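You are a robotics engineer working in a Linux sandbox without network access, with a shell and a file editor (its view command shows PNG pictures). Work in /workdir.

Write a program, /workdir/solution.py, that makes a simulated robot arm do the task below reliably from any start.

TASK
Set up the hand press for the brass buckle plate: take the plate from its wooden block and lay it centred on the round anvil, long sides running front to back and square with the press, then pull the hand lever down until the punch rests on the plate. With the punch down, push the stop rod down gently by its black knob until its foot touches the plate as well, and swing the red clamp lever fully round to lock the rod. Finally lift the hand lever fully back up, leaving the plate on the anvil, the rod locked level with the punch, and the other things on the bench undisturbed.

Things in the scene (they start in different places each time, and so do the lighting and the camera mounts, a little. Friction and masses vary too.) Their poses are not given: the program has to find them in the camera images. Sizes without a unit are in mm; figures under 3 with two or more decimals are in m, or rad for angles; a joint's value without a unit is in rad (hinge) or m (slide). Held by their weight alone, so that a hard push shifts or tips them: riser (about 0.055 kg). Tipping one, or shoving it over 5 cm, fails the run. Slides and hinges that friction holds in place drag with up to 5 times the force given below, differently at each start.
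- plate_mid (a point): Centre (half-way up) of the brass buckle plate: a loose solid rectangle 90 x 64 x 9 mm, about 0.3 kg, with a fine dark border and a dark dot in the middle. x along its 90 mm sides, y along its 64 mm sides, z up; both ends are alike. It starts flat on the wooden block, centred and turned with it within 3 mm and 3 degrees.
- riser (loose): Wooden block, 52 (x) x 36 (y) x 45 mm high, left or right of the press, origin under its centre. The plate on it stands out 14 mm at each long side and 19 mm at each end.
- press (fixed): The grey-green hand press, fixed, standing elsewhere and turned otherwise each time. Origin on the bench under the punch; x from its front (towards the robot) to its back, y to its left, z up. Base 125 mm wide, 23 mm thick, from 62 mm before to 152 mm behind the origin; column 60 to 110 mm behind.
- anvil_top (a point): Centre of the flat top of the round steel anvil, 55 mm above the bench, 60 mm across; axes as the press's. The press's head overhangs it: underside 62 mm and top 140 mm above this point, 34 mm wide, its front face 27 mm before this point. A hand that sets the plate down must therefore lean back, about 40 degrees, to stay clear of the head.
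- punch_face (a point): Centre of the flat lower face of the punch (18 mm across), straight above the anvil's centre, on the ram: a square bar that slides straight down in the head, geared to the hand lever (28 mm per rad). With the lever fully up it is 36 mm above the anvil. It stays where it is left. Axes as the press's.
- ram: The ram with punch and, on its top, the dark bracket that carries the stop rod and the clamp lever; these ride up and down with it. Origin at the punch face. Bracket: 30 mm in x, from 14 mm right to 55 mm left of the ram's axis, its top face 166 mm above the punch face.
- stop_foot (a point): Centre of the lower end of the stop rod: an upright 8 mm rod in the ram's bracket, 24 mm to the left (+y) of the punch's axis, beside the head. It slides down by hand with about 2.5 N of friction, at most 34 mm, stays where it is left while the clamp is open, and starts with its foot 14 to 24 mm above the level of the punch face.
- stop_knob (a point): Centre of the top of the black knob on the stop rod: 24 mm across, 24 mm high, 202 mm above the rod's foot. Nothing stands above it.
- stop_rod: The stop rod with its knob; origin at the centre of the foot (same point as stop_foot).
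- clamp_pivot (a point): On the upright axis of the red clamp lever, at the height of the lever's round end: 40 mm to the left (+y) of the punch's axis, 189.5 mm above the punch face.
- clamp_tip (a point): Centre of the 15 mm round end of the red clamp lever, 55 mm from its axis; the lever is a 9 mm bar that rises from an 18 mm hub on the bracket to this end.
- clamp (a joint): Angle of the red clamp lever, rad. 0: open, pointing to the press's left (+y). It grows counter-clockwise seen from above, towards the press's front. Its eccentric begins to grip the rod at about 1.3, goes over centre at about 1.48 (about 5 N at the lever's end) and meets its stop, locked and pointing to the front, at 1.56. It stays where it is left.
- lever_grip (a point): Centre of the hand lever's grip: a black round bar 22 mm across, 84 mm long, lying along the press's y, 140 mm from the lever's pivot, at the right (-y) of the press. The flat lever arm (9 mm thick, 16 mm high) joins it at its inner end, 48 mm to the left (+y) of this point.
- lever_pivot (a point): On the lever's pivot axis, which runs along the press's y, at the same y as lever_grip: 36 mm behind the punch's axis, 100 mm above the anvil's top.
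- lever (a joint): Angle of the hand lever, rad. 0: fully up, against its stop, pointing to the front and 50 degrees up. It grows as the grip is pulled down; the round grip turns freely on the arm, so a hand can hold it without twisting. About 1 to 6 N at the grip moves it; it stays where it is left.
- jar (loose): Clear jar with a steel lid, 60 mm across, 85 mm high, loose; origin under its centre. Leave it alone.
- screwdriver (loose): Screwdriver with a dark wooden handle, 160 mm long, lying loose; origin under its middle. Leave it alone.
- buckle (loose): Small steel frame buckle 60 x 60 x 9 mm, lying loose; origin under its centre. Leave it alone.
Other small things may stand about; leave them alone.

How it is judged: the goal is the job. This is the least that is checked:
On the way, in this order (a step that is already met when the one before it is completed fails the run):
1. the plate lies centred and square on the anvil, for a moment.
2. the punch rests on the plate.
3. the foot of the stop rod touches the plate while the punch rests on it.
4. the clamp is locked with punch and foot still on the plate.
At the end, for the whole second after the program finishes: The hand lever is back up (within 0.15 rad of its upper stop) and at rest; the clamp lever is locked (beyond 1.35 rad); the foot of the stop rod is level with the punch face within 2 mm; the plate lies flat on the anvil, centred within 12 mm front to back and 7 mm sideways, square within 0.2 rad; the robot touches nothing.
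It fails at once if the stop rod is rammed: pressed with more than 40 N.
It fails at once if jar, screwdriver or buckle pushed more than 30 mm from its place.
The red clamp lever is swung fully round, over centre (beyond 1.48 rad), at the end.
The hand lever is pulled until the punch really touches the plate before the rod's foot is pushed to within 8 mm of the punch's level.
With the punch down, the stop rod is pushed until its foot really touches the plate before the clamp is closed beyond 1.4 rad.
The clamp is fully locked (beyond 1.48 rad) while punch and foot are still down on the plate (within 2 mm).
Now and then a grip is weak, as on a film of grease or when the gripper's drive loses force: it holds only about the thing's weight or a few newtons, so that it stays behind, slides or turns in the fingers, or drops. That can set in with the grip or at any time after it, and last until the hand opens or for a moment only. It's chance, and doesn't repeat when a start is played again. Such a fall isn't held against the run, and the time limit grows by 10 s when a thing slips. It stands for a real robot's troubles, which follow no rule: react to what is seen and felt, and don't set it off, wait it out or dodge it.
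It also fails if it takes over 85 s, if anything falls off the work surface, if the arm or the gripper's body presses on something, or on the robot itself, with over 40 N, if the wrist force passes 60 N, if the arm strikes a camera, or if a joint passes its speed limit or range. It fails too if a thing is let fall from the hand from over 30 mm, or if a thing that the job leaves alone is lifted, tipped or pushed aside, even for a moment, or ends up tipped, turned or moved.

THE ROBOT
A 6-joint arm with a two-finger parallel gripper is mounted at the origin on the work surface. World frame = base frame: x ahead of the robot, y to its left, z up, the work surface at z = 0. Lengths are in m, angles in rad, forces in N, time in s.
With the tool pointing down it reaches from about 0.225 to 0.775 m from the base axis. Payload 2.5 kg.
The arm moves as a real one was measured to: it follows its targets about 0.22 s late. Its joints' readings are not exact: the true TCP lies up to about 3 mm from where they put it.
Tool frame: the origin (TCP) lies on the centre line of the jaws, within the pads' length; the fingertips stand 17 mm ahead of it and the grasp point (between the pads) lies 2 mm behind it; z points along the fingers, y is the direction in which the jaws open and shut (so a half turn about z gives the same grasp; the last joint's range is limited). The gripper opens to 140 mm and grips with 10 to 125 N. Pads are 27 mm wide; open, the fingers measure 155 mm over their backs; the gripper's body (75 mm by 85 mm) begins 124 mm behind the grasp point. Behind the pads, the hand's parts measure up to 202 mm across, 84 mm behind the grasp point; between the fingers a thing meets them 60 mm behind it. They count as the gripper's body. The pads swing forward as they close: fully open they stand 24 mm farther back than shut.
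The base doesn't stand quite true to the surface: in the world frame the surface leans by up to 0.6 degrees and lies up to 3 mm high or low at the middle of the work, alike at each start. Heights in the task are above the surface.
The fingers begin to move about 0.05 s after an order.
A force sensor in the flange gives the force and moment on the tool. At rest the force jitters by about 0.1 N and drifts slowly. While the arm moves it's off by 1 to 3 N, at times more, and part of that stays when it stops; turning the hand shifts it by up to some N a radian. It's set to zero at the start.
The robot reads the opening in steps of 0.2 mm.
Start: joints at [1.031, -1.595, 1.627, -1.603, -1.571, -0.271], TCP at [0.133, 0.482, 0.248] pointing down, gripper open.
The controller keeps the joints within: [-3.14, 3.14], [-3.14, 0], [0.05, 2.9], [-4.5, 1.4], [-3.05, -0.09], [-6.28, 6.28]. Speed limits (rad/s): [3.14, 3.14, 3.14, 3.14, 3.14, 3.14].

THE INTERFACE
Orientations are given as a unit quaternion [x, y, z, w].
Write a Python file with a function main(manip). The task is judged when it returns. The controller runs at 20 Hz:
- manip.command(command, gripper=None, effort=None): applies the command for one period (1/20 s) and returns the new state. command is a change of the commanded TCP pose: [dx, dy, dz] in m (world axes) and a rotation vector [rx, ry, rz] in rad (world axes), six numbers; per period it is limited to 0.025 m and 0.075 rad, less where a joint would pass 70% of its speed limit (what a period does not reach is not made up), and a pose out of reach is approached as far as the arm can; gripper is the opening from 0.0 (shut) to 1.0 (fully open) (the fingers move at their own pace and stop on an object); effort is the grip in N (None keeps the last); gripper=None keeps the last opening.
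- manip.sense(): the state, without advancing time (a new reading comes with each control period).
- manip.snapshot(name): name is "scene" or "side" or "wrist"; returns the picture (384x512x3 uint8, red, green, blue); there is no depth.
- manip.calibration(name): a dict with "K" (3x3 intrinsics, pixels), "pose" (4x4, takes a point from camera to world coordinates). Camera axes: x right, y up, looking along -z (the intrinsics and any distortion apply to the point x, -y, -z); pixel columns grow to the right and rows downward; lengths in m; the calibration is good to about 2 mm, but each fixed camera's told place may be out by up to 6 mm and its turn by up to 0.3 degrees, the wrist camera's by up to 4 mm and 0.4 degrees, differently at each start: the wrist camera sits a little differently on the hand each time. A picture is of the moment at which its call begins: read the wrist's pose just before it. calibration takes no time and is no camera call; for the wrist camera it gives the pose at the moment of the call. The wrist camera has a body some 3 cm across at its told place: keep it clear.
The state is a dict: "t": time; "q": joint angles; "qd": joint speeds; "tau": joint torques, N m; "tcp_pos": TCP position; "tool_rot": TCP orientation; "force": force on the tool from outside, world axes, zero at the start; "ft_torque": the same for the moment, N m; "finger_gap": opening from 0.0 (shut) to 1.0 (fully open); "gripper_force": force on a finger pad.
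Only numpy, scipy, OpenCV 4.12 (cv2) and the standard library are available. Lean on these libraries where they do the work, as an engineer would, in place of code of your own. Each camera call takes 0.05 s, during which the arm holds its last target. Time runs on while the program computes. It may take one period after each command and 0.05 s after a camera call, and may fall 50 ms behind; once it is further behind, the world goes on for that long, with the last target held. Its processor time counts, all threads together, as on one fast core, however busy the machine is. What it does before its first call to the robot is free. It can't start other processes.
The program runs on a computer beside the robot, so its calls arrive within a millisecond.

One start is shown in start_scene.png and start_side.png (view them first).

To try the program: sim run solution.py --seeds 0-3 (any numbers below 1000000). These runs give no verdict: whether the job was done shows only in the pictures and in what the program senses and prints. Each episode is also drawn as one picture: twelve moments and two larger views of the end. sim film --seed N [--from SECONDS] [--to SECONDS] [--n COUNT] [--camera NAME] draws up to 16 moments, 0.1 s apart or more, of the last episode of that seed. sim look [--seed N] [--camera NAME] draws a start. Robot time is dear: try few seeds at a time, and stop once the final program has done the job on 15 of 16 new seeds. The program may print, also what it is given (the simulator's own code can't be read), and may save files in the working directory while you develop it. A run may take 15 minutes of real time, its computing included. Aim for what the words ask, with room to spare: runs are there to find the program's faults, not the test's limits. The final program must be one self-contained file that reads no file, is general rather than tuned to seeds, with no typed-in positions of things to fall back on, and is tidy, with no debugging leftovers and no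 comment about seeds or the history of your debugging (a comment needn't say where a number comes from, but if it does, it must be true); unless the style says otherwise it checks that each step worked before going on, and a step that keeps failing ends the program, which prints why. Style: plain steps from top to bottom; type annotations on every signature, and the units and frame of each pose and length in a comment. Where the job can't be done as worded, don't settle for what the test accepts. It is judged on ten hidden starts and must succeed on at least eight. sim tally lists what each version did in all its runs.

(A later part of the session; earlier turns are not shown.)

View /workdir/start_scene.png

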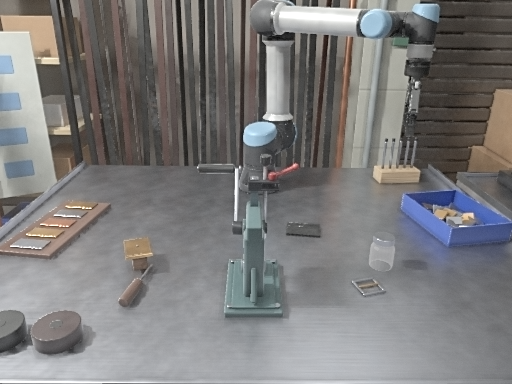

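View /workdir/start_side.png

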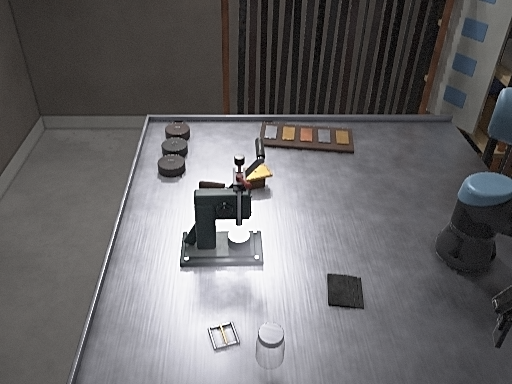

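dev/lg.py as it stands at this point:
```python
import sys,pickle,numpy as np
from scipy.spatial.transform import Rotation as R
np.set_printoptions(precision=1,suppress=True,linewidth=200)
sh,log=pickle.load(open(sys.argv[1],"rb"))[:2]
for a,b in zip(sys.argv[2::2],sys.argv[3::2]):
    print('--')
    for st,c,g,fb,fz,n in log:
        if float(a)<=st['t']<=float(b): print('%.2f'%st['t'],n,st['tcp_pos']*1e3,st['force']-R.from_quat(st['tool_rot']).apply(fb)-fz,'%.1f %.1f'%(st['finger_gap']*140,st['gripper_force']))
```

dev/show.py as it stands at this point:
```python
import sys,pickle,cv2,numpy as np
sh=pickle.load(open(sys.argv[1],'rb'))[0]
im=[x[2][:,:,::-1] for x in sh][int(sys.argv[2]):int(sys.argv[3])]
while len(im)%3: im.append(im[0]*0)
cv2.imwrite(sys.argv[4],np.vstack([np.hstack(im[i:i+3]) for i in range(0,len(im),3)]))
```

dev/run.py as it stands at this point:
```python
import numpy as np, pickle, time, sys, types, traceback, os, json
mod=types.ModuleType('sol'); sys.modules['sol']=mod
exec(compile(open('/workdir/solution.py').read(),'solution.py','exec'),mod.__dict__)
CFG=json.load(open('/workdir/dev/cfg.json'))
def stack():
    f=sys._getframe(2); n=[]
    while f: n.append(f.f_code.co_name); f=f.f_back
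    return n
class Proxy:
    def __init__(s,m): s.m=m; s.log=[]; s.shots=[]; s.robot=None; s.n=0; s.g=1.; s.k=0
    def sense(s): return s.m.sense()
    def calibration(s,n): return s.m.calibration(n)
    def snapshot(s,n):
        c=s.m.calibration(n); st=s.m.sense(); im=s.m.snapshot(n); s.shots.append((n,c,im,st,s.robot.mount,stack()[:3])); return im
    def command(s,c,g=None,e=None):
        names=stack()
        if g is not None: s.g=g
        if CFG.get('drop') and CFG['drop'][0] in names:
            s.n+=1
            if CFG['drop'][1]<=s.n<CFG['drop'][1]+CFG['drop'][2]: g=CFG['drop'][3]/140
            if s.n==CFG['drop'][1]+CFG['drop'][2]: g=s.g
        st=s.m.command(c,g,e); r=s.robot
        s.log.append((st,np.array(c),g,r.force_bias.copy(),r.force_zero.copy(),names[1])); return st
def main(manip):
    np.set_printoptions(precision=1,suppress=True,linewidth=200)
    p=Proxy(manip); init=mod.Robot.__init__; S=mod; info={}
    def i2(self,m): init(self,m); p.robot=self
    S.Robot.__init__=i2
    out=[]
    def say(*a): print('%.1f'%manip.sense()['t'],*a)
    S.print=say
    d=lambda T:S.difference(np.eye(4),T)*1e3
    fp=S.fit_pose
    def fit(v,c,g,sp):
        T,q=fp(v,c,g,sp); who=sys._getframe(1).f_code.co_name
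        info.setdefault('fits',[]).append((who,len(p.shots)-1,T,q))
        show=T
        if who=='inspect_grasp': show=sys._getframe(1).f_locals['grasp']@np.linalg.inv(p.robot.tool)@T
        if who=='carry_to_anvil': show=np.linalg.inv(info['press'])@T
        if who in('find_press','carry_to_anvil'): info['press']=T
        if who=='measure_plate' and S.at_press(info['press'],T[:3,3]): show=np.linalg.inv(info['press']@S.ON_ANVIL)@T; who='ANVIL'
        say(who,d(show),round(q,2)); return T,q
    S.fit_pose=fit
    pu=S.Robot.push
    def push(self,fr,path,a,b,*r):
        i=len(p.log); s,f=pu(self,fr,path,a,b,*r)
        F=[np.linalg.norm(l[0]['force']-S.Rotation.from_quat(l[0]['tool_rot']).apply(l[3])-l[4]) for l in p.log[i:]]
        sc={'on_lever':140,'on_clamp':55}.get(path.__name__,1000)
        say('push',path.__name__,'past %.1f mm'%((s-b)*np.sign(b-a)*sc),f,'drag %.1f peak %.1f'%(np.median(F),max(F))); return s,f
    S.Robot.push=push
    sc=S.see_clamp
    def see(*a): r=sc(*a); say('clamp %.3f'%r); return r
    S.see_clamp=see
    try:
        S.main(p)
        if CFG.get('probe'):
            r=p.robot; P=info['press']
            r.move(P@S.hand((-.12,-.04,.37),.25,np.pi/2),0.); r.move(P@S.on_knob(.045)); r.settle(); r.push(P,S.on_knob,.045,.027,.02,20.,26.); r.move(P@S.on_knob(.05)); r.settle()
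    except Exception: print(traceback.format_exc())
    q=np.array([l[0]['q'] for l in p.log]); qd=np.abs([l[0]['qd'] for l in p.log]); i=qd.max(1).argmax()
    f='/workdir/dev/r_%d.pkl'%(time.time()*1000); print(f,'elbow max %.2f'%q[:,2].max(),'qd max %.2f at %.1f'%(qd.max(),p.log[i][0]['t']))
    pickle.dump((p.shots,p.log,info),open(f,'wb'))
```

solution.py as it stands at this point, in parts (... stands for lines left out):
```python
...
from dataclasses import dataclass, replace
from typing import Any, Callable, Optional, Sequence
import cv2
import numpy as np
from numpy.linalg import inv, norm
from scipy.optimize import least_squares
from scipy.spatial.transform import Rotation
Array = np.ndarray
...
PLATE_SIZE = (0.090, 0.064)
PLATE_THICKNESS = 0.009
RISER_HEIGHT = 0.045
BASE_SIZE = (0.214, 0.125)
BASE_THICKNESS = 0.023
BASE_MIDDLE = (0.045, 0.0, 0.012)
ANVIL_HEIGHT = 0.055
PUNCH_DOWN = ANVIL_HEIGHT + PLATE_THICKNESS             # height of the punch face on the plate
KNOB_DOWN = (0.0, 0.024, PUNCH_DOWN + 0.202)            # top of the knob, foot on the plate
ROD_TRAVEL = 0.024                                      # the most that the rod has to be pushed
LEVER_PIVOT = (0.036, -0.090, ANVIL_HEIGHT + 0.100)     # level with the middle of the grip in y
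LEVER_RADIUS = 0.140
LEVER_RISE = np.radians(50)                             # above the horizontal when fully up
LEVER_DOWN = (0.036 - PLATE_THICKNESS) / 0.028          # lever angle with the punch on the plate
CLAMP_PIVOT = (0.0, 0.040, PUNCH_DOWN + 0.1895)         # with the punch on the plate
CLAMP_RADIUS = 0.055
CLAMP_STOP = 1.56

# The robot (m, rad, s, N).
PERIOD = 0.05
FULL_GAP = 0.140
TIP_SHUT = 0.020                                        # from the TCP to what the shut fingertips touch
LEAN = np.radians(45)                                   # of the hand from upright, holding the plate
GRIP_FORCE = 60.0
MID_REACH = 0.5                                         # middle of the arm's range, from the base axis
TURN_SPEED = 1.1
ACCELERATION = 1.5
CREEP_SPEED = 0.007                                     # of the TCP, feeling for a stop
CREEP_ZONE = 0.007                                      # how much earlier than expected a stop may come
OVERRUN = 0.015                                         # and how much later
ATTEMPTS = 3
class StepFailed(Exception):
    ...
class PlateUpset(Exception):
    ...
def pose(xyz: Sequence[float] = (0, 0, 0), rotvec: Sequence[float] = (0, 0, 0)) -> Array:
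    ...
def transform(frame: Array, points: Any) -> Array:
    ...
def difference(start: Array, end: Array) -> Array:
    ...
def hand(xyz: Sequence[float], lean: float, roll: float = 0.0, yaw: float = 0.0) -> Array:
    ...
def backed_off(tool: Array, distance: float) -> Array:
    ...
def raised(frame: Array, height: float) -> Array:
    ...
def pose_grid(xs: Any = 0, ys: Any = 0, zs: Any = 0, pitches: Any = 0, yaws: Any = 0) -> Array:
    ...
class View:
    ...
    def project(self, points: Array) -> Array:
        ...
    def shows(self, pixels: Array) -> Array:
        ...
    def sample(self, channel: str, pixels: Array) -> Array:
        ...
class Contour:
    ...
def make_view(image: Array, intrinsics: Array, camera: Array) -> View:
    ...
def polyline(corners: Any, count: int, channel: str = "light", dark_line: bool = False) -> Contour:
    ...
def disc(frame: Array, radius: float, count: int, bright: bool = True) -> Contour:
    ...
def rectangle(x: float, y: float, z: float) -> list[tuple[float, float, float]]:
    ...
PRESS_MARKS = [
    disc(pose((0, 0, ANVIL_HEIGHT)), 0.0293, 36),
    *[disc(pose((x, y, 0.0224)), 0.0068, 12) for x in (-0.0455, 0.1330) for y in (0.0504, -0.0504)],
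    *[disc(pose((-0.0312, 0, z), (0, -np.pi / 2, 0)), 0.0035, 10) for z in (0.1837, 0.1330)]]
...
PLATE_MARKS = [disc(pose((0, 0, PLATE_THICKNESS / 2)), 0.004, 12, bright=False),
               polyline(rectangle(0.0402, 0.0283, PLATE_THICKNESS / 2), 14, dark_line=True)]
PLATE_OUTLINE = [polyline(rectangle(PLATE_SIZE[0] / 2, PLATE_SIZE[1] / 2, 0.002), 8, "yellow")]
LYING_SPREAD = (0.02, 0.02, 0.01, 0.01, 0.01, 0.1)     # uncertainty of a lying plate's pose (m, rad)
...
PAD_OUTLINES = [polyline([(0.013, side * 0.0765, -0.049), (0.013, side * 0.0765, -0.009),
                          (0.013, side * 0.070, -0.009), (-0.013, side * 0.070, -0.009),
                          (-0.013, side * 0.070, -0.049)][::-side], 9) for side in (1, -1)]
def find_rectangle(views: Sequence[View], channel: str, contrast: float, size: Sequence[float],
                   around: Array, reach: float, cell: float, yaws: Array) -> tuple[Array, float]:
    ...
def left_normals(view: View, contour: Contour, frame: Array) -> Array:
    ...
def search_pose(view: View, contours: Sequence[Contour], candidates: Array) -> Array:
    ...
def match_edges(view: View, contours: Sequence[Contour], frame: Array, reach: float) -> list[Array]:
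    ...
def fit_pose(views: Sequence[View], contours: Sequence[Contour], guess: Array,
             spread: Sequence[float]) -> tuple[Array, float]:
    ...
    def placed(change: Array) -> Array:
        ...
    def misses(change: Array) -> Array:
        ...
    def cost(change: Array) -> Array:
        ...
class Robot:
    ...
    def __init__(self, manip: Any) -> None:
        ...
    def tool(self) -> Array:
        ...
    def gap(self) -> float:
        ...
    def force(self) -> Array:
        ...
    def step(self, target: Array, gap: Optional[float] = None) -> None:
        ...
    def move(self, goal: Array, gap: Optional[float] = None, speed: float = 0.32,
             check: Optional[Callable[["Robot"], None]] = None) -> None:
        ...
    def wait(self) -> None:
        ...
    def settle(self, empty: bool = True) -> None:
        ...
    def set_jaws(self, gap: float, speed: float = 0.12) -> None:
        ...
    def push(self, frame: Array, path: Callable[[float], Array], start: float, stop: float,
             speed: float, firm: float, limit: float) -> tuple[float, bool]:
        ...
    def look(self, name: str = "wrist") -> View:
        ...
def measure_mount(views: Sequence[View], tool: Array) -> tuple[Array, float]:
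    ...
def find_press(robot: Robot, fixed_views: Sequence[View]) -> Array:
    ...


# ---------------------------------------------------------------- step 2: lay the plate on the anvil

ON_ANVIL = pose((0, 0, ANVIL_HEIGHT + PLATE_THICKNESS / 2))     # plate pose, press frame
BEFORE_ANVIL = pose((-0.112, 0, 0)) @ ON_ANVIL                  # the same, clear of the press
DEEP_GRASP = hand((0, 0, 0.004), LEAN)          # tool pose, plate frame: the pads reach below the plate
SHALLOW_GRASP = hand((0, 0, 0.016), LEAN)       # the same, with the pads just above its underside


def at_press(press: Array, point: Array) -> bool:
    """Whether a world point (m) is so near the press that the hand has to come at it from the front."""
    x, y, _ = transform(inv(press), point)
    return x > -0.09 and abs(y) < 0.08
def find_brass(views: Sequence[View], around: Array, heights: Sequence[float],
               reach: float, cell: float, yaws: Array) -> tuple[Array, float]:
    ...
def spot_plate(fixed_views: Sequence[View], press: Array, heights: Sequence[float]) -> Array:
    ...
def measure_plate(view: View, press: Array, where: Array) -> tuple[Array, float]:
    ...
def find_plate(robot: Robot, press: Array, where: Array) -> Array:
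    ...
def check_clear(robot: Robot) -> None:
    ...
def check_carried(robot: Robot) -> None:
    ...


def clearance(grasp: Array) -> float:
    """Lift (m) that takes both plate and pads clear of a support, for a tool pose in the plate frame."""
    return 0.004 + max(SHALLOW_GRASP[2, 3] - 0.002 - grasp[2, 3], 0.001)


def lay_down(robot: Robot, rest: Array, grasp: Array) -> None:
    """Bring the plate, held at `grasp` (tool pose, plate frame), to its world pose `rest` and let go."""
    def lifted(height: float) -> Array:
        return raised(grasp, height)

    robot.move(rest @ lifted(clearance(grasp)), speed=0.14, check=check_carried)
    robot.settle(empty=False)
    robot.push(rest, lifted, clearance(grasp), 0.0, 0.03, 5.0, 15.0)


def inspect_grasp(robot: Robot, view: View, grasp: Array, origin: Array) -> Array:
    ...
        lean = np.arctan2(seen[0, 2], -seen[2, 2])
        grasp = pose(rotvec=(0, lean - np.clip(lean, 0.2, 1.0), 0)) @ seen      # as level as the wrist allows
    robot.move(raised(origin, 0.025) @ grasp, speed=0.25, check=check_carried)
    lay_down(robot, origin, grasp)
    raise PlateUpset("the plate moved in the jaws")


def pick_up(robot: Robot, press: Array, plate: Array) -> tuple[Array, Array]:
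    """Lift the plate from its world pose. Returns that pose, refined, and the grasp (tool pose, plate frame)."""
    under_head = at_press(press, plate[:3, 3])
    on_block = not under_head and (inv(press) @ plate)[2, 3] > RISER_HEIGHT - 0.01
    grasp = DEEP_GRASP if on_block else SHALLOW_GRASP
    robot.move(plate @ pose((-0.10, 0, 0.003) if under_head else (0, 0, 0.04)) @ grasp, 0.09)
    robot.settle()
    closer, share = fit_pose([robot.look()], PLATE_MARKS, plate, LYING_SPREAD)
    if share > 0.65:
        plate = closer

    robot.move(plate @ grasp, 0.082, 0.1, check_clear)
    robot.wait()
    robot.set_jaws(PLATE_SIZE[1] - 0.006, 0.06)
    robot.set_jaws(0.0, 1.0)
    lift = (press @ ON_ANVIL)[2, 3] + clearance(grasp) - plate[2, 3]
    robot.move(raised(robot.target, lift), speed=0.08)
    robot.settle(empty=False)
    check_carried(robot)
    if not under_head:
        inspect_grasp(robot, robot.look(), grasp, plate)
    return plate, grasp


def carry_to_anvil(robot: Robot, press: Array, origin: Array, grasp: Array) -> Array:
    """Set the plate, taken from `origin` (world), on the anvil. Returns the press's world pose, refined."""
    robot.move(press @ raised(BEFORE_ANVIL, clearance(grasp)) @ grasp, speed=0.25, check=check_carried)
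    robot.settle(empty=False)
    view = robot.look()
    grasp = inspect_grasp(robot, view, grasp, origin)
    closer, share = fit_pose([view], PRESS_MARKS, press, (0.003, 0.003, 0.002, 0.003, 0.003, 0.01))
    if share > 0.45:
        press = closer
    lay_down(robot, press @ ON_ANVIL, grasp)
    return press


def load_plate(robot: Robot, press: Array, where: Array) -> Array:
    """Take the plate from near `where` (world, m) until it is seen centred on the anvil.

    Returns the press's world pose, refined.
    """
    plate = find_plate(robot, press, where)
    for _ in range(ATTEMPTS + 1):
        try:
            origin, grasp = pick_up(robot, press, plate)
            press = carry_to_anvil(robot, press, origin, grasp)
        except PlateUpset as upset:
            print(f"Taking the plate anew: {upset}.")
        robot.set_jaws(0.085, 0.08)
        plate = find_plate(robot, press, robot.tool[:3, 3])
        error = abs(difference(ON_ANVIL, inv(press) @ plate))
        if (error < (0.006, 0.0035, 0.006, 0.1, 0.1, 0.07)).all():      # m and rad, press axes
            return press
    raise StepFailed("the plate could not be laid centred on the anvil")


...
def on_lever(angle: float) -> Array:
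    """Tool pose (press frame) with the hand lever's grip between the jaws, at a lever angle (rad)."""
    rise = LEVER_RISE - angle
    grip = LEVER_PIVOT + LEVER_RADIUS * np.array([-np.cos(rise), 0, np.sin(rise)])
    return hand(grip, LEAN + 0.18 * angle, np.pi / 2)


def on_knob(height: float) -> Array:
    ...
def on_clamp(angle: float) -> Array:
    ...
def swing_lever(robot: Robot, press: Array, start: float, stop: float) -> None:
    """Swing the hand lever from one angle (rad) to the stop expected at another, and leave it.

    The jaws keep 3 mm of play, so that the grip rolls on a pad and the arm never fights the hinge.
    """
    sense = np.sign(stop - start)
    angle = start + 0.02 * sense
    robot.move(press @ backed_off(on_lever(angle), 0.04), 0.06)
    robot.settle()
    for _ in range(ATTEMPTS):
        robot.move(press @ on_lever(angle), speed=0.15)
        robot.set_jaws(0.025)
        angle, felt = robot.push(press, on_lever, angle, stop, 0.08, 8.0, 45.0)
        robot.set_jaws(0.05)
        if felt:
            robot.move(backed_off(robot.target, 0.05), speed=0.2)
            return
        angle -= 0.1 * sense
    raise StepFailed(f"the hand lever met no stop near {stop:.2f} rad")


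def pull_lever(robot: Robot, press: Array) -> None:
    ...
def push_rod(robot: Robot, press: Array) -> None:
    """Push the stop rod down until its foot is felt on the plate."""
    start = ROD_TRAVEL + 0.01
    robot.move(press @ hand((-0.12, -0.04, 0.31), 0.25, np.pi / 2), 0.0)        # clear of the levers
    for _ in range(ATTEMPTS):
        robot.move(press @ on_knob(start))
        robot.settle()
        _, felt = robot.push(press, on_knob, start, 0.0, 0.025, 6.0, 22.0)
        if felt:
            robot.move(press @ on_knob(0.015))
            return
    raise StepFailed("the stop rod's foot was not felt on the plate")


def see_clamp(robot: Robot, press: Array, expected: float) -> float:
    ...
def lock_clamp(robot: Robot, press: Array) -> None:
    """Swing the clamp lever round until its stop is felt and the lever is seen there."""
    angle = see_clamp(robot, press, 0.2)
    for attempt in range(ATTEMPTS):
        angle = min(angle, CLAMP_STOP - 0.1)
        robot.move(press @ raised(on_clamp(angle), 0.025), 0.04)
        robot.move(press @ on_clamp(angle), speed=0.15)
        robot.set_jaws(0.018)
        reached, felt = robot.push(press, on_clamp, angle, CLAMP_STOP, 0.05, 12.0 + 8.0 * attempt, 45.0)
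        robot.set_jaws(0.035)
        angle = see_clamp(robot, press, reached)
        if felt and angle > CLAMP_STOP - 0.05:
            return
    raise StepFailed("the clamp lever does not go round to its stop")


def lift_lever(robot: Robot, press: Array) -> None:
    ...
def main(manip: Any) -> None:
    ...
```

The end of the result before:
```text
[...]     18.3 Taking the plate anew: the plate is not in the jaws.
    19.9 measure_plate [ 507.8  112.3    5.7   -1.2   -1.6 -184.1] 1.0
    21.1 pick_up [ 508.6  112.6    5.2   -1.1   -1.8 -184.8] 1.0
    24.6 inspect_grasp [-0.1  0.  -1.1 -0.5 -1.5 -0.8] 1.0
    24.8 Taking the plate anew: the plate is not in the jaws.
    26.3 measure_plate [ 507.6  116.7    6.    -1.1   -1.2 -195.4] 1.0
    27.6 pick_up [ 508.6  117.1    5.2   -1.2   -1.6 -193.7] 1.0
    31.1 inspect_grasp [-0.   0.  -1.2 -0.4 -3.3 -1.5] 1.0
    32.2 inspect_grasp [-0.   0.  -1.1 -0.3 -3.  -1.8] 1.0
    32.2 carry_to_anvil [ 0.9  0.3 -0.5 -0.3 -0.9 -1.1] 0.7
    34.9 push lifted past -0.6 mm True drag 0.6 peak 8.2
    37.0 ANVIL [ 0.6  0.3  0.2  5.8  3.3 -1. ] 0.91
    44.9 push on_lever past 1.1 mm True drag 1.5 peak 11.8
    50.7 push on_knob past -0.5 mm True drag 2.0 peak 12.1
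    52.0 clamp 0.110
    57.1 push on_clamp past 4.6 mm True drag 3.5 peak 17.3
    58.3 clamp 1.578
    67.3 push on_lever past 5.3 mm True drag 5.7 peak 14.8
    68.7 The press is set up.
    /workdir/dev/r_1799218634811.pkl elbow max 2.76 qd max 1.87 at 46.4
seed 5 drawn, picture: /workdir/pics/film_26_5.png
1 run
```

```bash
cd /workdir; sed -i 's/hand(grip, LEAN + 0.18 \* angle, np.pi \/ 2)/hand(grip, LEAN, np.pi \/ 2)/' solution.py
python3 - <<'E'
s=open('dev/run.py').read()
s=s.replace("if CFG.get('drop') and CFG['drop'][0] in names:","if CFG.get('drop') and (CFG['drop'][0] in names or s.n>=CFG['drop'][1]):")
s=s.replace("    try:\n        S.main(p)","""    if CFG.get('offset'):
        ld=S.lay_down; done=[]
        def lay(r,rest,g):
            if not done: rest=rest@S.pose(CFG['offset'][:3],(0,0,CFG['offset'][3])); done.append(1)
            return ld(r,rest,g)
        S.lay_down=lay
    if CFG.get('short'):
        def stop(*a): raise S.StepFailed('dev: end after loading')
        S.pull_lever=stop
    try:
        S.main(p)""")
open('dev/run.py','w').write(s)
E
echo '{"drop":["lay_down",14,6,80],"short":1}' > dev/cfg.json; sim run dev/run.py --seeds 6
echo '{"drop":["carry_to_anvil",12,1,65],"short":1}' > dev/cfg.json; sim run dev/run.py --seeds 7
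echo '{"offset":[-0.008,-0.005,0,0.12],"short":1}' > dev/cfg.json; sim run dev/run.py --seeds 8
```

```text
seed 6: ran (44.84 s, 1.19 s of it while the program computed)
  peaks (forces smoothed over 0.04 s; joint_speed as a share of its limit): {'wrist_N': 8.1, 'joint_speed': 0.49}
  printed:
    4.7 measure_mount [ 1.3  0.7  2.5 -0.7  0.7  6.2] 0.88
    4.8 find_press [618.2 -18.5   0.4  -4.4  -3.4 -52.1] 0.85
    7.0 measure_plate [ 562.2  304.9   50.7   -0.3   -0.6 -160.1] 1.0
    8.2 pick_up [ 562.4  305.1   50.7   -1.2   -0.4 -161.3] 1.0
    10.9 inspect_grasp [ 0.6  0.  -2.5 -0.5  3.6 -0.8] 1.0
    13.3 inspect_grasp [ 0.6  0.  -2.6 -0.7  3.  -2. ] 0.99
    13.3 carry_to_anvil [ 0.1 -0.2  0.7 -0.7 -0.8 -1.1] 0.81
    14.2 Taking the plate anew: the plate is not in the jaws.
    15.8 measure_plate [ 483.    -7.5    6.7   -1.7   -0.8 -589.6] 0.91
    17.2 pick_up [ 483.3   -6.6    6.6   -2.5   -1.4 -591.7] 1.0
    20.7 inspect_grasp [   2.6   -0.    -1.8    1.5 -162.8   -7.3] 0.85
    22.9 push lifted past -1.1 mm True drag 3.6 peak 6.1
    22.9 Taking the plate anew: the plate moved in the jaws.
    25.0 measure_plate [ 480.5   -5.9    6.9   -2.3   -1.  -585.3] 1.0
    26.5 pick_up [ 481.3   -5.2    6.7   -3.5   -1.8 -586.6] 1.0
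    30.0 inspect_grasp [   2.4   -0.    -1.2    1.6 -147.4   -5.5] 0.91
    32.2 push lifted past -1.1 mm True drag 3.2 peak 5.9
    32.2 Taking the plate anew: the plate moved in the jaws.
    34.3 measure_plate [ 478.6   -4.6    6.9   -2.2   -1.2 -583.7] 1.0
    35.8 pick_up [ 479.4   -3.9    6.6   -3.6   -2.4 -581.9] 1.0
    39.2 inspect_grasp [   2.5   -0.    -1.5    1.4 -154.1   -5.1] 0.84
    41.4 push lifted past -1.1 mm True drag 3.3 peak 6.1
    41.4 Taking the plate anew: the plate moved in the jaws.
    43.5 measure_plate [ 476.5   -3.2    7.3   -2.3   -1.1 -579.7] 1.0
    43.5 Stopped: the plate could not be laid centred on the anvil.
    /workdir/dev/r_1799218715887.pkl elbow max 2.70 qd max 1.55 at 3.8
seed 6 drawn, picture: /workdir/pics/film_27_6.png
1 run
seed 7: ran (33.25 s, 0.85 s of it while the program computed)
  peaks (forces smoothed over 0.04 s; joint_speed as a share of its limit): {'wrist_N': 5.75, 'joint_speed': 0.46}
  printed:
    4.8 measure_mount [-0.5  1.   0.9 -0.5  1.5  5.2] 0.83
    4.9 find_press [ 621.6   47.6    0.6   -8.7    0.3 -119.5] 0.83
    7.3 measure_plate [ 535.8 -312.    52.3   -0.1    0.1  279.7] 1.0
    8.4 pick_up [ 536.1 -311.8   52.3   -0.4   -0.9  277.9] 1.0
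    11.2 inspect_grasp [ 0.6  0.  -0.3 -1.2  2.  -0.7] 1.0
    14.0 inspect_grasp [-0.1  0.1 -8.1 -2.8  5.9  1. ] 0.99
    18.1 push lifted past -0.3 mm True drag 0.5 peak 10.3
    18.1 Taking the plate anew: the plate moved in the jaws.
    20.0 measure_plate [ 535.  -312.3   52.3   -0.     0.2  276.3] 1.0
    21.1 pick_up [ 535.4 -312.2   52.1   -0.6   -0.5  273.2] 1.0
    23.8 inspect_grasp [ 0.5  0.1 -0.1 -1.6  1.3 -1.4] 1.0
    26.5 inspect_grasp [ 0.5  0.1  0.  -1.3  2.2 -1.1] 0.99
    26.5 carry_to_anvil [ 1.   0.6  0.1 -0.7 -1.1 -0.2] 0.8
    29.9 push lifted past -0.6 mm True drag 0.7 peak 8.4
    31.9 ANVIL [ 0.1 -0.   0.3  8.9 -0.8 -3.6] 0.97
    31.9 Stopped: dev: end after loading.
    /workdir/dev/r_1799218758259.pkl elbow max 2.66 qd max 1.43 at 3.9
seed 7 drawn, picture: /workdir/pics/film_28_7.png
1 run
seed 8: ran (28.31 s, 0.96 s of it while the program computed)
  peaks (forces smoothed over 0.04 s; joint_speed as a share of its limit): {'wrist_N': 28.19, 'joint_speed': 0.48}
  printed:
    4.6 measure_mount [-0.9  0.4  0.7 -1.1  0.1 -2.1] 0.76
    4.7 find_press [606.1  58.5   1.2  -5.4  -2.7 129.6] 0.79
    6.5 measure_plate [ 549.   292.8   50.5   -0.6   -0.9 -109.9] 1.0
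    7.7 pick_up [ 549.2  293.1   50.5   -1.    -1.7 -111.6] 1.0
    10.4 inspect_grasp [ 0.4  0.1 -0.4 -0.7 -1.3 -2.7] 1.0
    12.6 inspect_grasp [ 0.4  0.1 -0.3 -0.3 -0.1 -2.8] 1.0
    12.6 carry_to_anvil [ 0.3  0.1  0.1 -0.5 -0.5 -0.2] 0.78
    14.7 push lifted past -11.4 mm False drag 9.5 peak 32.8
    16.7 ANVIL [ -7.8  -5.7  -0.2   3.7   5.7 117.1] 0.91
    17.7 pick_up [598.6  52.3  60.8  -3.3   2.5 245.2] 0.9
    22.0 inspect_grasp [-0.1  0.  -0.8 -0.  -7.2 -2.4] 1.0
    22.0 carry_to_anvil [ 0.1 -0.1  0.  -0.3 -0.3 -0.3] 0.82
    24.9 push lifted past 0.3 mm True drag 0.7 peak 9.4
    27.0 ANVIL [ 0.  -0.2 -0.   3.8 -0.4  2.7] 1.0
    27.0 Stopped: dev: end after loading.
    /workdir/dev/r_1799218794741.pkl elbow max 2.72 qd max 1.51 at 3.7
seed 8 drawn, picture: /workdir/pics/film_29_8.png
1 run
```

```bash
cd /workdir; python3 dev/lg.py dev/r_1799218715887.pkl 9.0 10.6 17.8 20.7 | awk 'NR%2==0'; python3 dev/show.py dev/r_1799218715887.pkl 8 11 dev/m.png; sim film --seed 6 --from 13.8 --to 21 --n 12 --camera side
```

View /workdir/dev/m.png

```text
9.00 wait [562.4 305.1  57. ] [ 0.7  0.7 -0.3] 82.0 0.0
9.10 wait [562.4 305.1  55.6] [ 0.8 -0.1 -0.4] 82.0 0.0
9.20 wait [562.4 305.1  55. ] [ 0.4 -0.3 -0.6] 82.0 0.0
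9.30 set_jaws [562.4 305.1  54.8] [ 0.5 -0.6 -0.5] 79.0 0.0
9.40 set_jaws [562.4 305.1  54.7] [ 0.8 -0.8 -0.5] 73.2 0.0
9.50 set_jaws [562.4 305.1  54.7] [ 0.9 -1.1 -0.4] 67.1 0.0
9.60 set_jaws [562.5 305.2  54.9] [ 0.2 -0.6  1.4] 62.3 38.4
9.70 set_jaws [562.6 305.2  55.1] [ 0.5 -0.6  2.1] 61.4 61.1
9.80 set_jaws [562.6 305.2  55.1] [ 0.6 -0.6  2.2] 61.4 61.1
9.90 set_jaws [562.5 305.1  54.8] [ 1.4 -0.1  0. ] 63.5 11.6
10.00 set_jaws [562.5 305.1  54.8] [ 1.4 -0.2  0.1] 63.5 10.5
10.10 move [562.5 305.1  54.8] [ 1.4 -0.1 -0.4] 63.5 10.5
10.20 move [562.3 305.1  55.6] [ 1.1 -0.2 -1.4] 63.5 10.2
10.30 move [562.3 305.1  58.8] [ 0.7 -0.3 -4.7] 60.8 68.1
10.40 move [562.1 305.1  63.9] [-0.4 -0.3 -4.6] 60.8 68.1
10.50 wait [562.2 305.1  69.8] [ 0.6  0.4 -3.9] 60.8 68.1
10.60 wait [562.2 305.1  73.9] [ 0.3 -0.2 -4. ] 60.8 68.1
17.80 move [483.4  -6.9  41.2] [ 0.2 -0.4  0.3] 82.0 0.0
17.90 move [483.4  -6.8  33.6] [-0.2 -0.5  1.2] 82.0 0.0
18.00 wait [483.4  -6.6  27.9] [-1.1 -0.2 -0.4] 82.0 0.0
18.10 wait [483.3  -6.6  24.9] [-0.1 -0.3  0.1] 82.0 0.0
18.20 wait [483.3  -6.5  23.6] [-0.5  0.2  0.6] 82.0 0.0
18.30 wait [483.3  -6.5  23. ] [-0.5  0.1  1. ] 82.0 0.0
18.40 set_jaws [483.3  -6.5  22.8] [-0.5  0.1  1.1] 82.0 0.0
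18.50 set_jaws [483.3  -6.5  22.7] [-0.7 -0.1  1.1] 76.1 0.0
18.60 set_jaws [483.3  -6.5  22.6] [-0.4  0.2  0.6] 70.1 0.0
18.70 set_jaws [483.3  -6.7  22.8] [-2.5 -1.4  3.3] 64.2 1.2
18.80 set_jaws [483.5  -6.8  23.2] [-4.2  0.7  7.9] 60.1 58.8
18.90 set_jaws [483.5  -6.8  23.2] [-3.8  0.3  7.7] 60.1 59.1
19.00 set_jaws [483.5  -6.8  23.2] [-4.2  0.2  7.5] 60.0 60.1
19.10 set_jaws [483.5  -6.8  23.2] [-3.9  0.3  7.6] 60.0 60.1
19.20 move [483.5  -6.8  23.2] [-3.9  0.3  7.8] 60.0 60.1
19.30 move [483.5  -6.7  23.3] [-1.7 -0.5  4.4] 60.0 60.4
19.40 move [483.2  -6.6  23.7] [-0.2 -0.4 -3.1] 59.8 60.6
19.50 move [483.   -6.4  25.9] [-0.6  0.4 -4. ] 59.8 60.5
19.60 move [483.   -6.4  30.2] [-0.2 -0.4 -3.4] 59.8 60.5
19.70 move [483.1  -6.4  36. ] [-0.5  0.1 -3.4] 59.8 60.5
19.80 move [483.2  -6.4  42.8] [ 0.   0.2 -4.3] 59.8 60.5
19.90 move [483.2  -6.4  50.3] [-0.2  0.2 -3.9] 59.8 60.5
20.00 move [483.3  -6.4  57.7] [-0.3  0.7 -2.8] 59.8 60.5
20.10 move [483.3  -6.4  64.8] [-0.2 -0.1 -3.6] 59.8 60.5
20.20 move [483.2  -6.4  70.9] [-0.3 -0.2 -3. ] 59.8 60.5
20.30 wait [483.2  -6.4  75.5] [-0.6 -0.6 -3.4] 59.8 60.5
20.40 wait [483.2  -6.4  78.2] [-0.9  0.4 -3.5] 59.8 60.5
20.50 wait [483.1  -6.4  79.5] [-0.9 -0.1 -3.4] 59.8 60.5
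20.60 wait [483.1  -6.4  80. ] [-0.8 -0.6 -3.3] 59.8 60.5
picture: /workdir/pics/part_2_6.png
```

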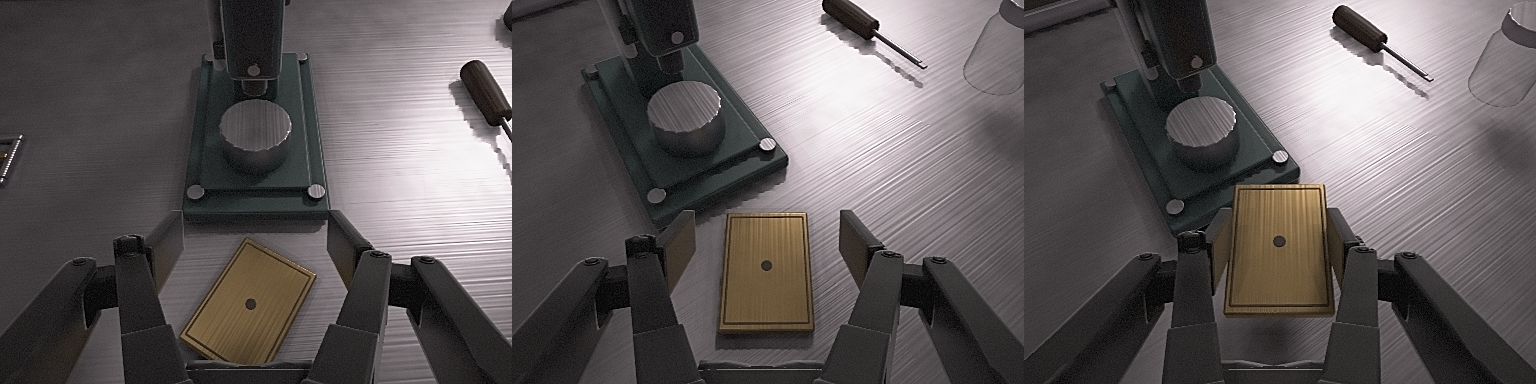

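```bash
cd /workdir; python3 - <<'E'
import pickle,glob,numpy as np
from scipy.spatial.transform import Rotation as R
np.set_printoptions(precision=1,suppress=True,linewidth=220)
for f in sorted(glob.glob('dev/r_*.pkl')):
    log=pickle.load(open(f,'rb'))[1]
    for i in range(1,len(log)-20):
        if log[i][2]==0.0 and log[i][5]=='set_jaws' and log[i][0]['finger_gap']>.4:
            st,c,g,fb,fz,n=log[i-3]
            print(f[-9:],'%.1f z %.1f'%(st['t'],st['tcp_pos'][2]*1e3),st['force']-R.from_quat(st['tool_rot']).apply(fb)-fz,'%.1f'%(st['finger_gap']*140),np.array([l[0]['gripper_force'] for l in log[i-4:i+20:2]]))
E
```

```text
13375.pkl 9.6 z 57.2 [ 0.1 -0.2  3.6] 61.4 [61.  61.  61.  61.  61.  60.7 60.6 60.6 60.6 60.6 60.6 60.6]
15717.pkl 9.4 z 56.9 [-0.3  0.6  2.7] 61.4 [61.1 61.1 61.1 61.1 61.1 60.8 60.6 60.6 60.6 60.6 60.6 60.6]
16825.pkl 9.7 z 56.4 [-0.4 -0.5  3.8] 61.4 [60.9 60.9 60.9 60.9 60.9 60.6 60.6 60.6 60.6 60.6 60.6 60.6]
21341.pkl 9.4 z 57.0 [-0.6  0.3  2.6] 61.4 [60.9 60.9 17.8 12.8 12.7 12.6 11.9 67.8 67.8 67.8 67.8 67.8]
86549.pkl 9.5 z 55.5 [-0.7  0.5  3.9] 61.4 [60.7 60.7 60.7 60.7 60.7 60.4 60.6 60.6 60.6 60.6 60.6 60.6]
86758.pkl 9.4 z 55.1 [-0.4 -0.7  2.2] 61.4 [61.1 61.1 61.1 61.1 61.1 60.8 60.7 60.7 60.7 60.6 60.6 60.7]
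34811.pkl 9.5 z 55.5 [-0.6  0.8  4. ] 61.4 [60.8 60.8 60.8 60.8 60.8 60.4 60.6 60.6 60.6 60.6 60.6 60.6]
34811.pkl 16.2 z 22.6 [-5.2 -1.8  8.1] 60.1 [59.3 59.6 59.9 59.9 59.9 60.3 60.6 60.5 60.5 60.5 60.5 60.5]
34811.pkl 22.8 z 22.3 [-8.6 -2.7 12.4] 60.3 [60.  60.  60.  60.  60.  60.4 60.2 60.5 60.5 60.5 60.5 60.5]
34811.pkl 29.2 z 22.3 [-8.8 -3.6 13. ] 60.3 [60.  60.  60.  60.  60.  60.3 60.2 60.5 60.5 60.5 60.5 60.5]
15887.pkl 9.7 z 55.1 [ 0.5 -0.6  2.1] 61.4 [61.1 61.1 19.2 10.7 10.5 10.4  9.8 68.1 68.1 68.1 68.1 68.1]
15887.pkl 18.9 z 23.2 [-4.   0.3  7.9] 60.1 [58.8 59.1 60.1 60.1 60.1 60.4 60.6 60.5 60.5 60.5 60.5 60.5]
15887.pkl 28.1 z 23.3 [-2.8  0.5  6.7] 60.1 [58.6 58.9 60.2 60.2 60.2 60.4 60.5 60.5 60.5 60.5 60.5 60.5]
15887.pkl 37.4 z 23.2 [-3.1  0.4  6.1] 60.1 [58.8 59.1 60.1 60.1 60.1 60.4 60.6 60.5 60.5 60.5 60.5 60.5]
58259.pkl 10.0 z 56.7 [-0.5  0.6  4.2] 61.5 [60.5 60.5 60.5 60.5 60.5 60.4 60.6 60.6 60.6 60.6 60.6 60.6]
58259.pkl 22.6 z 56.5 [-0.   0.3  3.6] 61.5 [60.4 60.5 60.5 60.4 60.4 60.4 60.6 60.6 60.6 60.6 60.6 60.6]
94741.pkl 9.2 z 54.9 [-0.1  0.1  2.1] 61.4 [61.  61.  61.  61.  61.  60.7 60.6 60.6 60.6 60.6 60.6 60.6]
94741.pkl 20.0 z 77.4 [-4.8  0.6  6.8] 60.1 [59.9 60.2 60.2 60.2 60.2 60.9 60.4 60.5 60.5 60.5 60.5 60.5]
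```

```bash
cd /workdir; python3 - <<'E'
s=open('solution.py').read()
a=s.index("def lay_down("); b=s.index("def pick_up(")
s=s[:a]+'''def levelled(grasp: Array, least_lean: float) -> Array:
    """The grasp (tool pose, plate frame), tilting the plate if the hand would lean too little or too much (rad)."""
    lean = np.arctan2(grasp[0, 2], -grasp[2, 2])
    tilt = lean - np.clip(lean, least_lean, MOST_LEAN)
    return pose((0, 0, 0.03 * abs(tilt)), (0, tilt, 0)) @ grasp


def lay_down(robot: Robot, rest: Array, grasp: Array) -> None:
    """Bring the plate, held at `grasp` (tool pose, plate frame), down by feel to its world pose `rest`."""
    def lifted(height: float) -> Array:
        """Tool pose (frame of `rest`) with the plate `height` (m) above its support."""
        return raised(grasp, height)

    robot.move(rest @ lifted(clearance(grasp)), speed=0.14, check=check_carried)
    robot.settle(empty=False)
    robot.push(rest, lifted, clearance(grasp), 0.0, speed=0.02, firm=5.0, limit=12.0)


def inspect_grasp(robot: Robot, view: View, grasp: Array, origin: Array) -> Array:
    """The tool pose in the plate frame as seen, if it is still near `grasp` and the grip is firm.

    Otherwise the plate goes back to `origin`, the world pose that it was taken from.
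    """
    check_carried(robot)
    slid = pose_grid(xs=np.linspace(-0.02, 0.02, 17), zs=np.linspace(-0.018, 0.006, 7),
                     pitches=np.linspace(-0.9, 0.9, 19))
    guess = search_pose(view, PLATE_MARKS + PLATE_OUTLINE, robot.tool @ inv(grasp) @ slid)
    plate, share = fit_pose([view], PLATE_MARKS, guess, (0.01, 0.002, 0.01, 0.01, 0.2, 0.02))
    seen = inv(plate) @ robot.tool if share > 0.55 else grasp
    slide = difference(inv(grasp), inv(seen))
    firm = robot.state["gripper_force"] > GRIP_FORCE / 2
    if firm and share > 0.55 and norm(slide[:3]) < 0.005 and norm(slide[3:]) < 0.22:
        return seen
    grasp = levelled(seen, 0.2)
    robot.move(raised(origin, 0.025) @ grasp, speed=0.25, check=check_carried)
    lay_down(robot, origin, grasp)
    raise PlateUpset("the plate does not sit firmly in the jaws")


'''+s[b:]
s=s.replace("lay_down(robot, press @ ON_ANVIL, grasp)","lay_down(robot, press @ ON_ANVIL, levelled(grasp, LEAST_LEAN))")
s=s.replace("SHALLOW_GRASP = hand((0, 0, 0.016), LEAN)       #","SHALLOW_GRASP = hand((-0.002, 0, 0.016), LEAN)  #")
s=s.replace("GRIP_FORCE = 60.0","LEAST_LEAN = np.radians(41)                             # to stay clear of the press's head\nMOST_LEAN = np.radians(54)                              # to keep the wrist clear of the arm's base\nGRIP_FORCE = 60.0")
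s=s.replace("start, 0.0, 0.025, 6.0, 22.0)","start, 0.0, speed=0.02, firm=6.0, limit=20.0)")
s=s.replace("stop, 0.08, 8.0, 45.0)","stop, speed=0.08, firm=8.0, limit=45.0)")
s=s.replace("CLAMP_STOP, 0.05, 12.0 + 8.0 * attempt, 45.0)","CLAMP_STOP,\n                                   speed=0.05, firm=12.0 + 8.0 * attempt, limit=45.0)")
s=s.replace("""# m and rad, press axes
            return press""","""# m and rad, press axes
            print(f"Plate on the anvil: {1e3 * norm(error[:2]):.1f} mm off centre, {error[5]:.3f} rad off square.")
            return press""")
s=s.replace("""        if felt:
            robot.move(backed_off""","""        if felt:
            print(f"Hand lever: stop felt with the hand at {angle:.2f} rad.")
            robot.move(backed_off""")
s=s.replace("        _, felt = robot.push(press, on_knob","        height, felt = robot.push(press, on_knob").replace("""        if felt:
            robot.move(press @ on_knob(0.015))""","""        if felt:
            print(f"Stop rod: foot felt on the plate, {1e3 * height:+.1f} mm from the expected height.")
            robot.move(press @ on_knob(0.015))""")
s=s.replace("""CLAMP_STOP - 0.05:
            return""","""CLAMP_STOP - 0.05:
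            print(f"Clamp lever: stop felt, lever seen at {angle:.2f} rad.")
            return""")
open('solution.py','w').write(s)
s=open('dev/run.py').read()
s=s.replace("def push(self,fr,path,a,b,*r):","def push(self,fr,path,a,b,*r,**k):").replace("pu(self,fr,path,a,b,*r)","pu(self,fr,path,a,b,*r,**k)")
s=s.replace("    f='/workdir/dev/r_","    gf=[round(l[0]['t'],1) for l in p.log if .4<l[0]['finger_gap']<.47 and 3<l[0]['gripper_force']<30]; print('weak at',gf[:1],gf[-1:],len(gf))\n    f='/workdir/dev/r_")
open('dev/run.py','w').write(s)
E
echo '{"drop":["lay_down",14,6,80],"short":1}' > dev/cfg.json; sim run dev/run.py --seeds 6
echo '{}' > dev/cfg.json; sim run dev/run.py --seeds 12-15
```

```text
seed 6: stopped at 22.17 s: the force at the wrist passed 60 N (22.17 s, 0.71 s of it while the program computed)
  peaks (forces smoothed over 0.04 s; joint_speed as a share of its limit): {'wrist_N': 67.45, 'joint_speed': 0.49}
  printed:
    4.7 measure_mount [ 1.3  0.7  2.5 -0.8  0.7  6.4] 0.9
    4.8 find_press [618.2 -18.5   0.4  -4.5  -3.3 -52.5] 0.85
    7.0 measure_plate [ 562.3  304.8   50.6   -0.6   -0.5 -161.5] 1.0
    8.1 pick_up [ 562.4  305.1   50.7   -1.2   -0.5 -161.9] 1.0
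    10.8 inspect_grasp [ 0.5  0.  -0.3 -0.3  2.9 -0.5] 0.99
    13.3 inspect_grasp [ 0.3  0.  -0.1 -0.7  6.1 -1.6] 0.97
    13.3 carry_to_anvil [ 0.1 -0.2  0.7 -0.5 -0.8 -0.5] 0.8
    14.1 Taking the plate anew: the plate is not in the jaws.
    15.9 measure_plate [ 479.3  -12.7    6.9   -0.6   -0.2 -261.4] 0.88
    16.9 pick_up [ 479.7  -12.3    6.6   -1.9   -0.2 -261. ] 1.0
    20.5 inspect_grasp [ 0.6 -0.  -0.9 -1.7  3.4 -0.9] 1.0
    21.5 inspect_grasp [ 0.6  0.1 -0.9 -1.1  4.8  0.4] 0.97
    21.5 carry_to_anvil [ 0.  -0.   0.1  0.1 -0.2 -0. ] 0.84
seed 6 drawn, picture: /workdir/pics/film_30_6.png
1 run
seed 12: ran (52.71 s, 0.81 s of it while the program computed)
  peaks (forces smoothed over 0.04 s; joint_speed as a share of its limit): {'wrist_N': 15.78, 'joint_speed': 0.55}
  printed:
    4.8 measure_mount [-0.3  2.1  2.7 -0.7  0.3 -1. ] 0.83
    4.9 find_press [ 601.8   54.9    1.3   -5.    -2.9 -134.8] 0.85
    7.4 measure_plate [ 543.3 -295.9   52.4   -1.2   -1.3 -264.5] 1.0
    8.6 pick_up [ 543.5 -296.2   52.3   -2.    -2.5 -264. ] 1.0
    11.3 inspect_grasp [ 0.5 -0.1 -0.5 -0.  -2.9 -1.6] 1.0
    14.0 inspect_grasp [ 0.5 -0.1 -0.5 -1.7 -0.3 -0.3] 1.0
    14.0 carry_to_anvil [ 0.6  0.2 -0.3  0.4 -0.1  0.4] 0.74
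    17.4 push lifted past -0.4 mm True drag 0.9 peak 8.2
    19.5 ANVIL [ 0.6  0.7  0.2  3.1  3.9 -0.1] 0.91
    19.5 Plate on the anvil: 0.9 mm off centre, 0.000 rad off square.
    27.8 push on_lever past 3.2 mm True drag 2.2 peak 15.2
    28.2 Hand lever: stop felt with the hand at 0.99 rad.
    33.8 push on_knob past 0.1 mm True drag 1.8 peak 10.8
    33.8 Stop rod: foot felt on the plate, -0.1 mm from the expected height.
    35.0 clamp 0.263
    39.9 push on_clamp past 4.3 mm True drag 2.8 peak 17.0
    41.1 clamp 1.573
    41.1 Clamp lever: stop felt, lever seen at 1.57 rad.
    50.1 push on_lever past 5.5 mm True drag 6.2 peak 16.5
    50.5 Hand lever: stop felt with the hand at -0.04 rad.
    51.4 The press is set up.
    weak at [] [] 0
    /workdir/dev/r_1799218989249.pkl elbow max 2.69 qd max 1.71 at 7.8
seed 13: ran (52.88 s, 0.73 s of it while the program computed)
  peaks (forces smoothed over 0.04 s; joint_speed as a share of its limit): {'wrist_N': 16.94, 'joint_speed': 0.58}
  printed:
    4.7 measure_mount [ 2.3  1.3  1.4 -0.3 -0.8 -1.7] 0.91
    4.8 find_press [ 635.9   42.8    1.9   -8.9   -5.3 -100.1] 0.88
    7.1 measure_plate [ 545.9 -289.8   53.2   -1.3   -1.8 -338.8] 1.0
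    8.4 pick_up [ 545.7 -289.8   52.8   -2.4   -3.4 -341. ] 1.0
    11.1 inspect_grasp [ 0.3 -0.1 -0.6 -1.8 -4.7 -1.4] 1.0
    13.7 inspect_grasp [ 0.4 -0.  -0.7 -1.  -6.  -1.7] 1.0
    13.7 carry_to_anvil [ 0.2  0.5 -0.3 -0.2 -1.2 -1.8] 0.8
    17.1 push lifted past -0.3 mm True drag 0.9 peak 8.7
    19.1 ANVIL [0.5 0.2 0.4 6.5 3.5 1.3] 1.0
    19.1 Plate on the anvil: 0.6 mm off centre, 0.001 rad off square.
    27.3 push on_lever past 2.8 mm True drag 1.1 peak 14.0
    27.7 Hand lever: stop felt with the hand at 0.98 rad.
    33.3 push on_knob past 0.7 mm True drag 2.1 peak 12.8
    33.3 Stop rod: foot felt on the plate, -0.7 mm from the expected height.
    34.6 clamp 0.005
    39.9 push on_clamp past 4.9 mm True drag 4.0 peak 17.8
    41.1 clamp 1.585
    41.1 Clamp lever: stop felt, lever seen at 1.59 rad.
    50.2 push on_lever past 5.8 mm True drag 6.2 peak 16.5
    50.6 Hand lever: stop felt with the hand at -0.04 rad.
    51.6 The press is set up.
    weak at [] [] 0
    /workdir/dev/r_1799218986557.pkl elbow max 2.62 qd max 1.80 at 28.7
seed 14: ran (52.24 s, 0.69 s of it while the program computed)
  peaks (forces smoothed over 0.04 s; joint_speed as a share of its limit): {'wrist_N': 16.96, 'joint_speed': 0.5}
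  printed:
    4.8 measure_mount [ 1.1 -0.4  0.1  0.7  1.5  3.7] 0.81
    4.8 find_press [634.  -16.2   1.   -2.   -2.1 159.9] 0.83
    7.2 measure_plate [530.4 299.2  51.1   0.3  -0.5 129.8] 1.0
    8.3 pick_up [530.7 299.3  51.1  -0.2  -1.1 128.5] 1.0
    11.1 inspect_grasp [ 0.4 -0.1 -0.4 -0.9 -3.6 -1.8] 1.0
    13.6 inspect_grasp [ 0.4 -0.1 -0.4 -0.1 -5.1 -1.8] 1.0
    13.6 carry_to_anvil [-0.1 -0.1  0.2  0.1 -0.8  2.4] 0.78
    16.9 push lifted past -0.6 mm True drag 0.7 peak 8.4
    19.0 ANVIL [ 0.6 -0.3  0.1  1.3  4.4 -2. ] 1.0
    19.0 Plate on the anvil: 0.7 mm off centre, 0.002 rad off square.
    27.2 push on_lever past 2.6 mm True drag 1.7 peak 14.7
    27.6 Hand lever: stop felt with the hand at 0.98 rad.
    33.2 push on_knob past 0.4 mm True drag 1.8 peak 12.0
    33.2 Stop rod: foot felt on the plate, -0.4 mm from the expected height.
    34.5 clamp 0.058
    39.4 push on_clamp past 2.9 mm True drag 3.0 peak 17.6
    40.6 clamp 1.553
    40.6 Clamp lever: stop felt, lever seen at 1.55 rad.
    49.6 push on_lever past 5.7 mm True drag 6.5 peak 16.6
    50.0 Hand lever: stop felt with the hand at -0.04 rad.
    50.9 The press is set up.
    weak at [] [] 0
    /workdir/dev/r_1799218983090.pkl elbow max 2.64 qd max 1.56 at 3.9
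seed 15: ran (62.08 s, 0.88 s of it while the program computed)
  peaks (forces smoothed over 0.04 s; joint_speed as a share of its limit): {'wrist_N': 16.22, 'joint_speed': 0.59}
  printed:
    4.8 measure_mount [-3.3  0.7  2.   0.7  1.5  3.2] 0.83
    5.0 find_press [ 625.    39.4    0.3   -3.8    2.9 -194.3] 0.84
    6.7 measure_plate [ 524.3  277.4   50.8   -0.3    0.1 -115.4] 1.0
    7.9 pick_up [ 524.7  277.6   51.    -0.9   -0.  -117.1] 1.0
    10.6 inspect_grasp [ 0.8  0.2 -0.5  0.7 -3.8 -3.6] 1.0
    12.4 inspect_grasp [-0.4  0.2 -5.2  0.3 19.  -3.8] 1.0
    16.0 push lifted past 0.4 mm True drag 0.4 peak 8.2
    16.0 Taking the plate anew: the plate does not sit firmly in the jaws.
    17.9 measure_plate [ 523.1  277.3   50.8   -0.2    0.1 -116.1] 1.0
    19.1 pick_up [ 523.6  277.5   51.    -0.9   -0.3 -116.3] 1.0
    21.8 inspect_grasp [ 0.8  0.1 -0.3  0.8 -1.6 -2.9] 1.0
    23.6 inspect_grasp [ 0.8  0.1 -0.3  0.4 -1.4 -4.4] 1.0
    23.6 carry_to_anvil [ 1.1 -0.1  0.2 -0.2 -0.3 -1.9] 0.76
    26.9 push lifted past -1.0 mm True drag 0.7 peak 7.4
    28.9 ANVIL [ 0.8  0.3  0.1  3.7 -1.6  4.7] 0.99
    28.9 Plate on the anvil: 0.8 mm off centre, 0.005 rad off square.
    37.1 push on_lever past 3.0 mm True drag 1.6 peak 14.0
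    37.5 Hand lever: stop felt with the hand at 0.99 rad.
    43.0 push on_knob past -0.2 mm True drag 1.5 peak 10.9
    43.0 Stop rod: foot felt on the plate, +0.2 mm from the expected height.
    44.2 clamp 0.165
    49.2 push on_clamp past 4.0 mm True drag 4.4 peak 16.1
    50.4 clamp 1.575
    50.4 Clamp lever: stop felt, lever seen at 1.58 rad.
    59.4 push on_lever past 5.1 mm True drag 6.1 peak 15.4
    59.8 Hand lever: stop felt with the hand at -0.04 rad.
    60.8 The press is set up.
    weak at [] [] 0
    /workdir/dev/r_1799219012216.pkl elbow max 2.60 qd max 1.84 at 38.5
seed 12 drawn, picture: /workdir/pics/film_34_12.png
seed 13 drawn, picture: /workdir/pics/film_34_13.png
seed 14 drawn, picture: /workdir/pics/film_34_14.png
seed 15 drawn, picture: /workdir/pics/film_34_15.png
4 run
```

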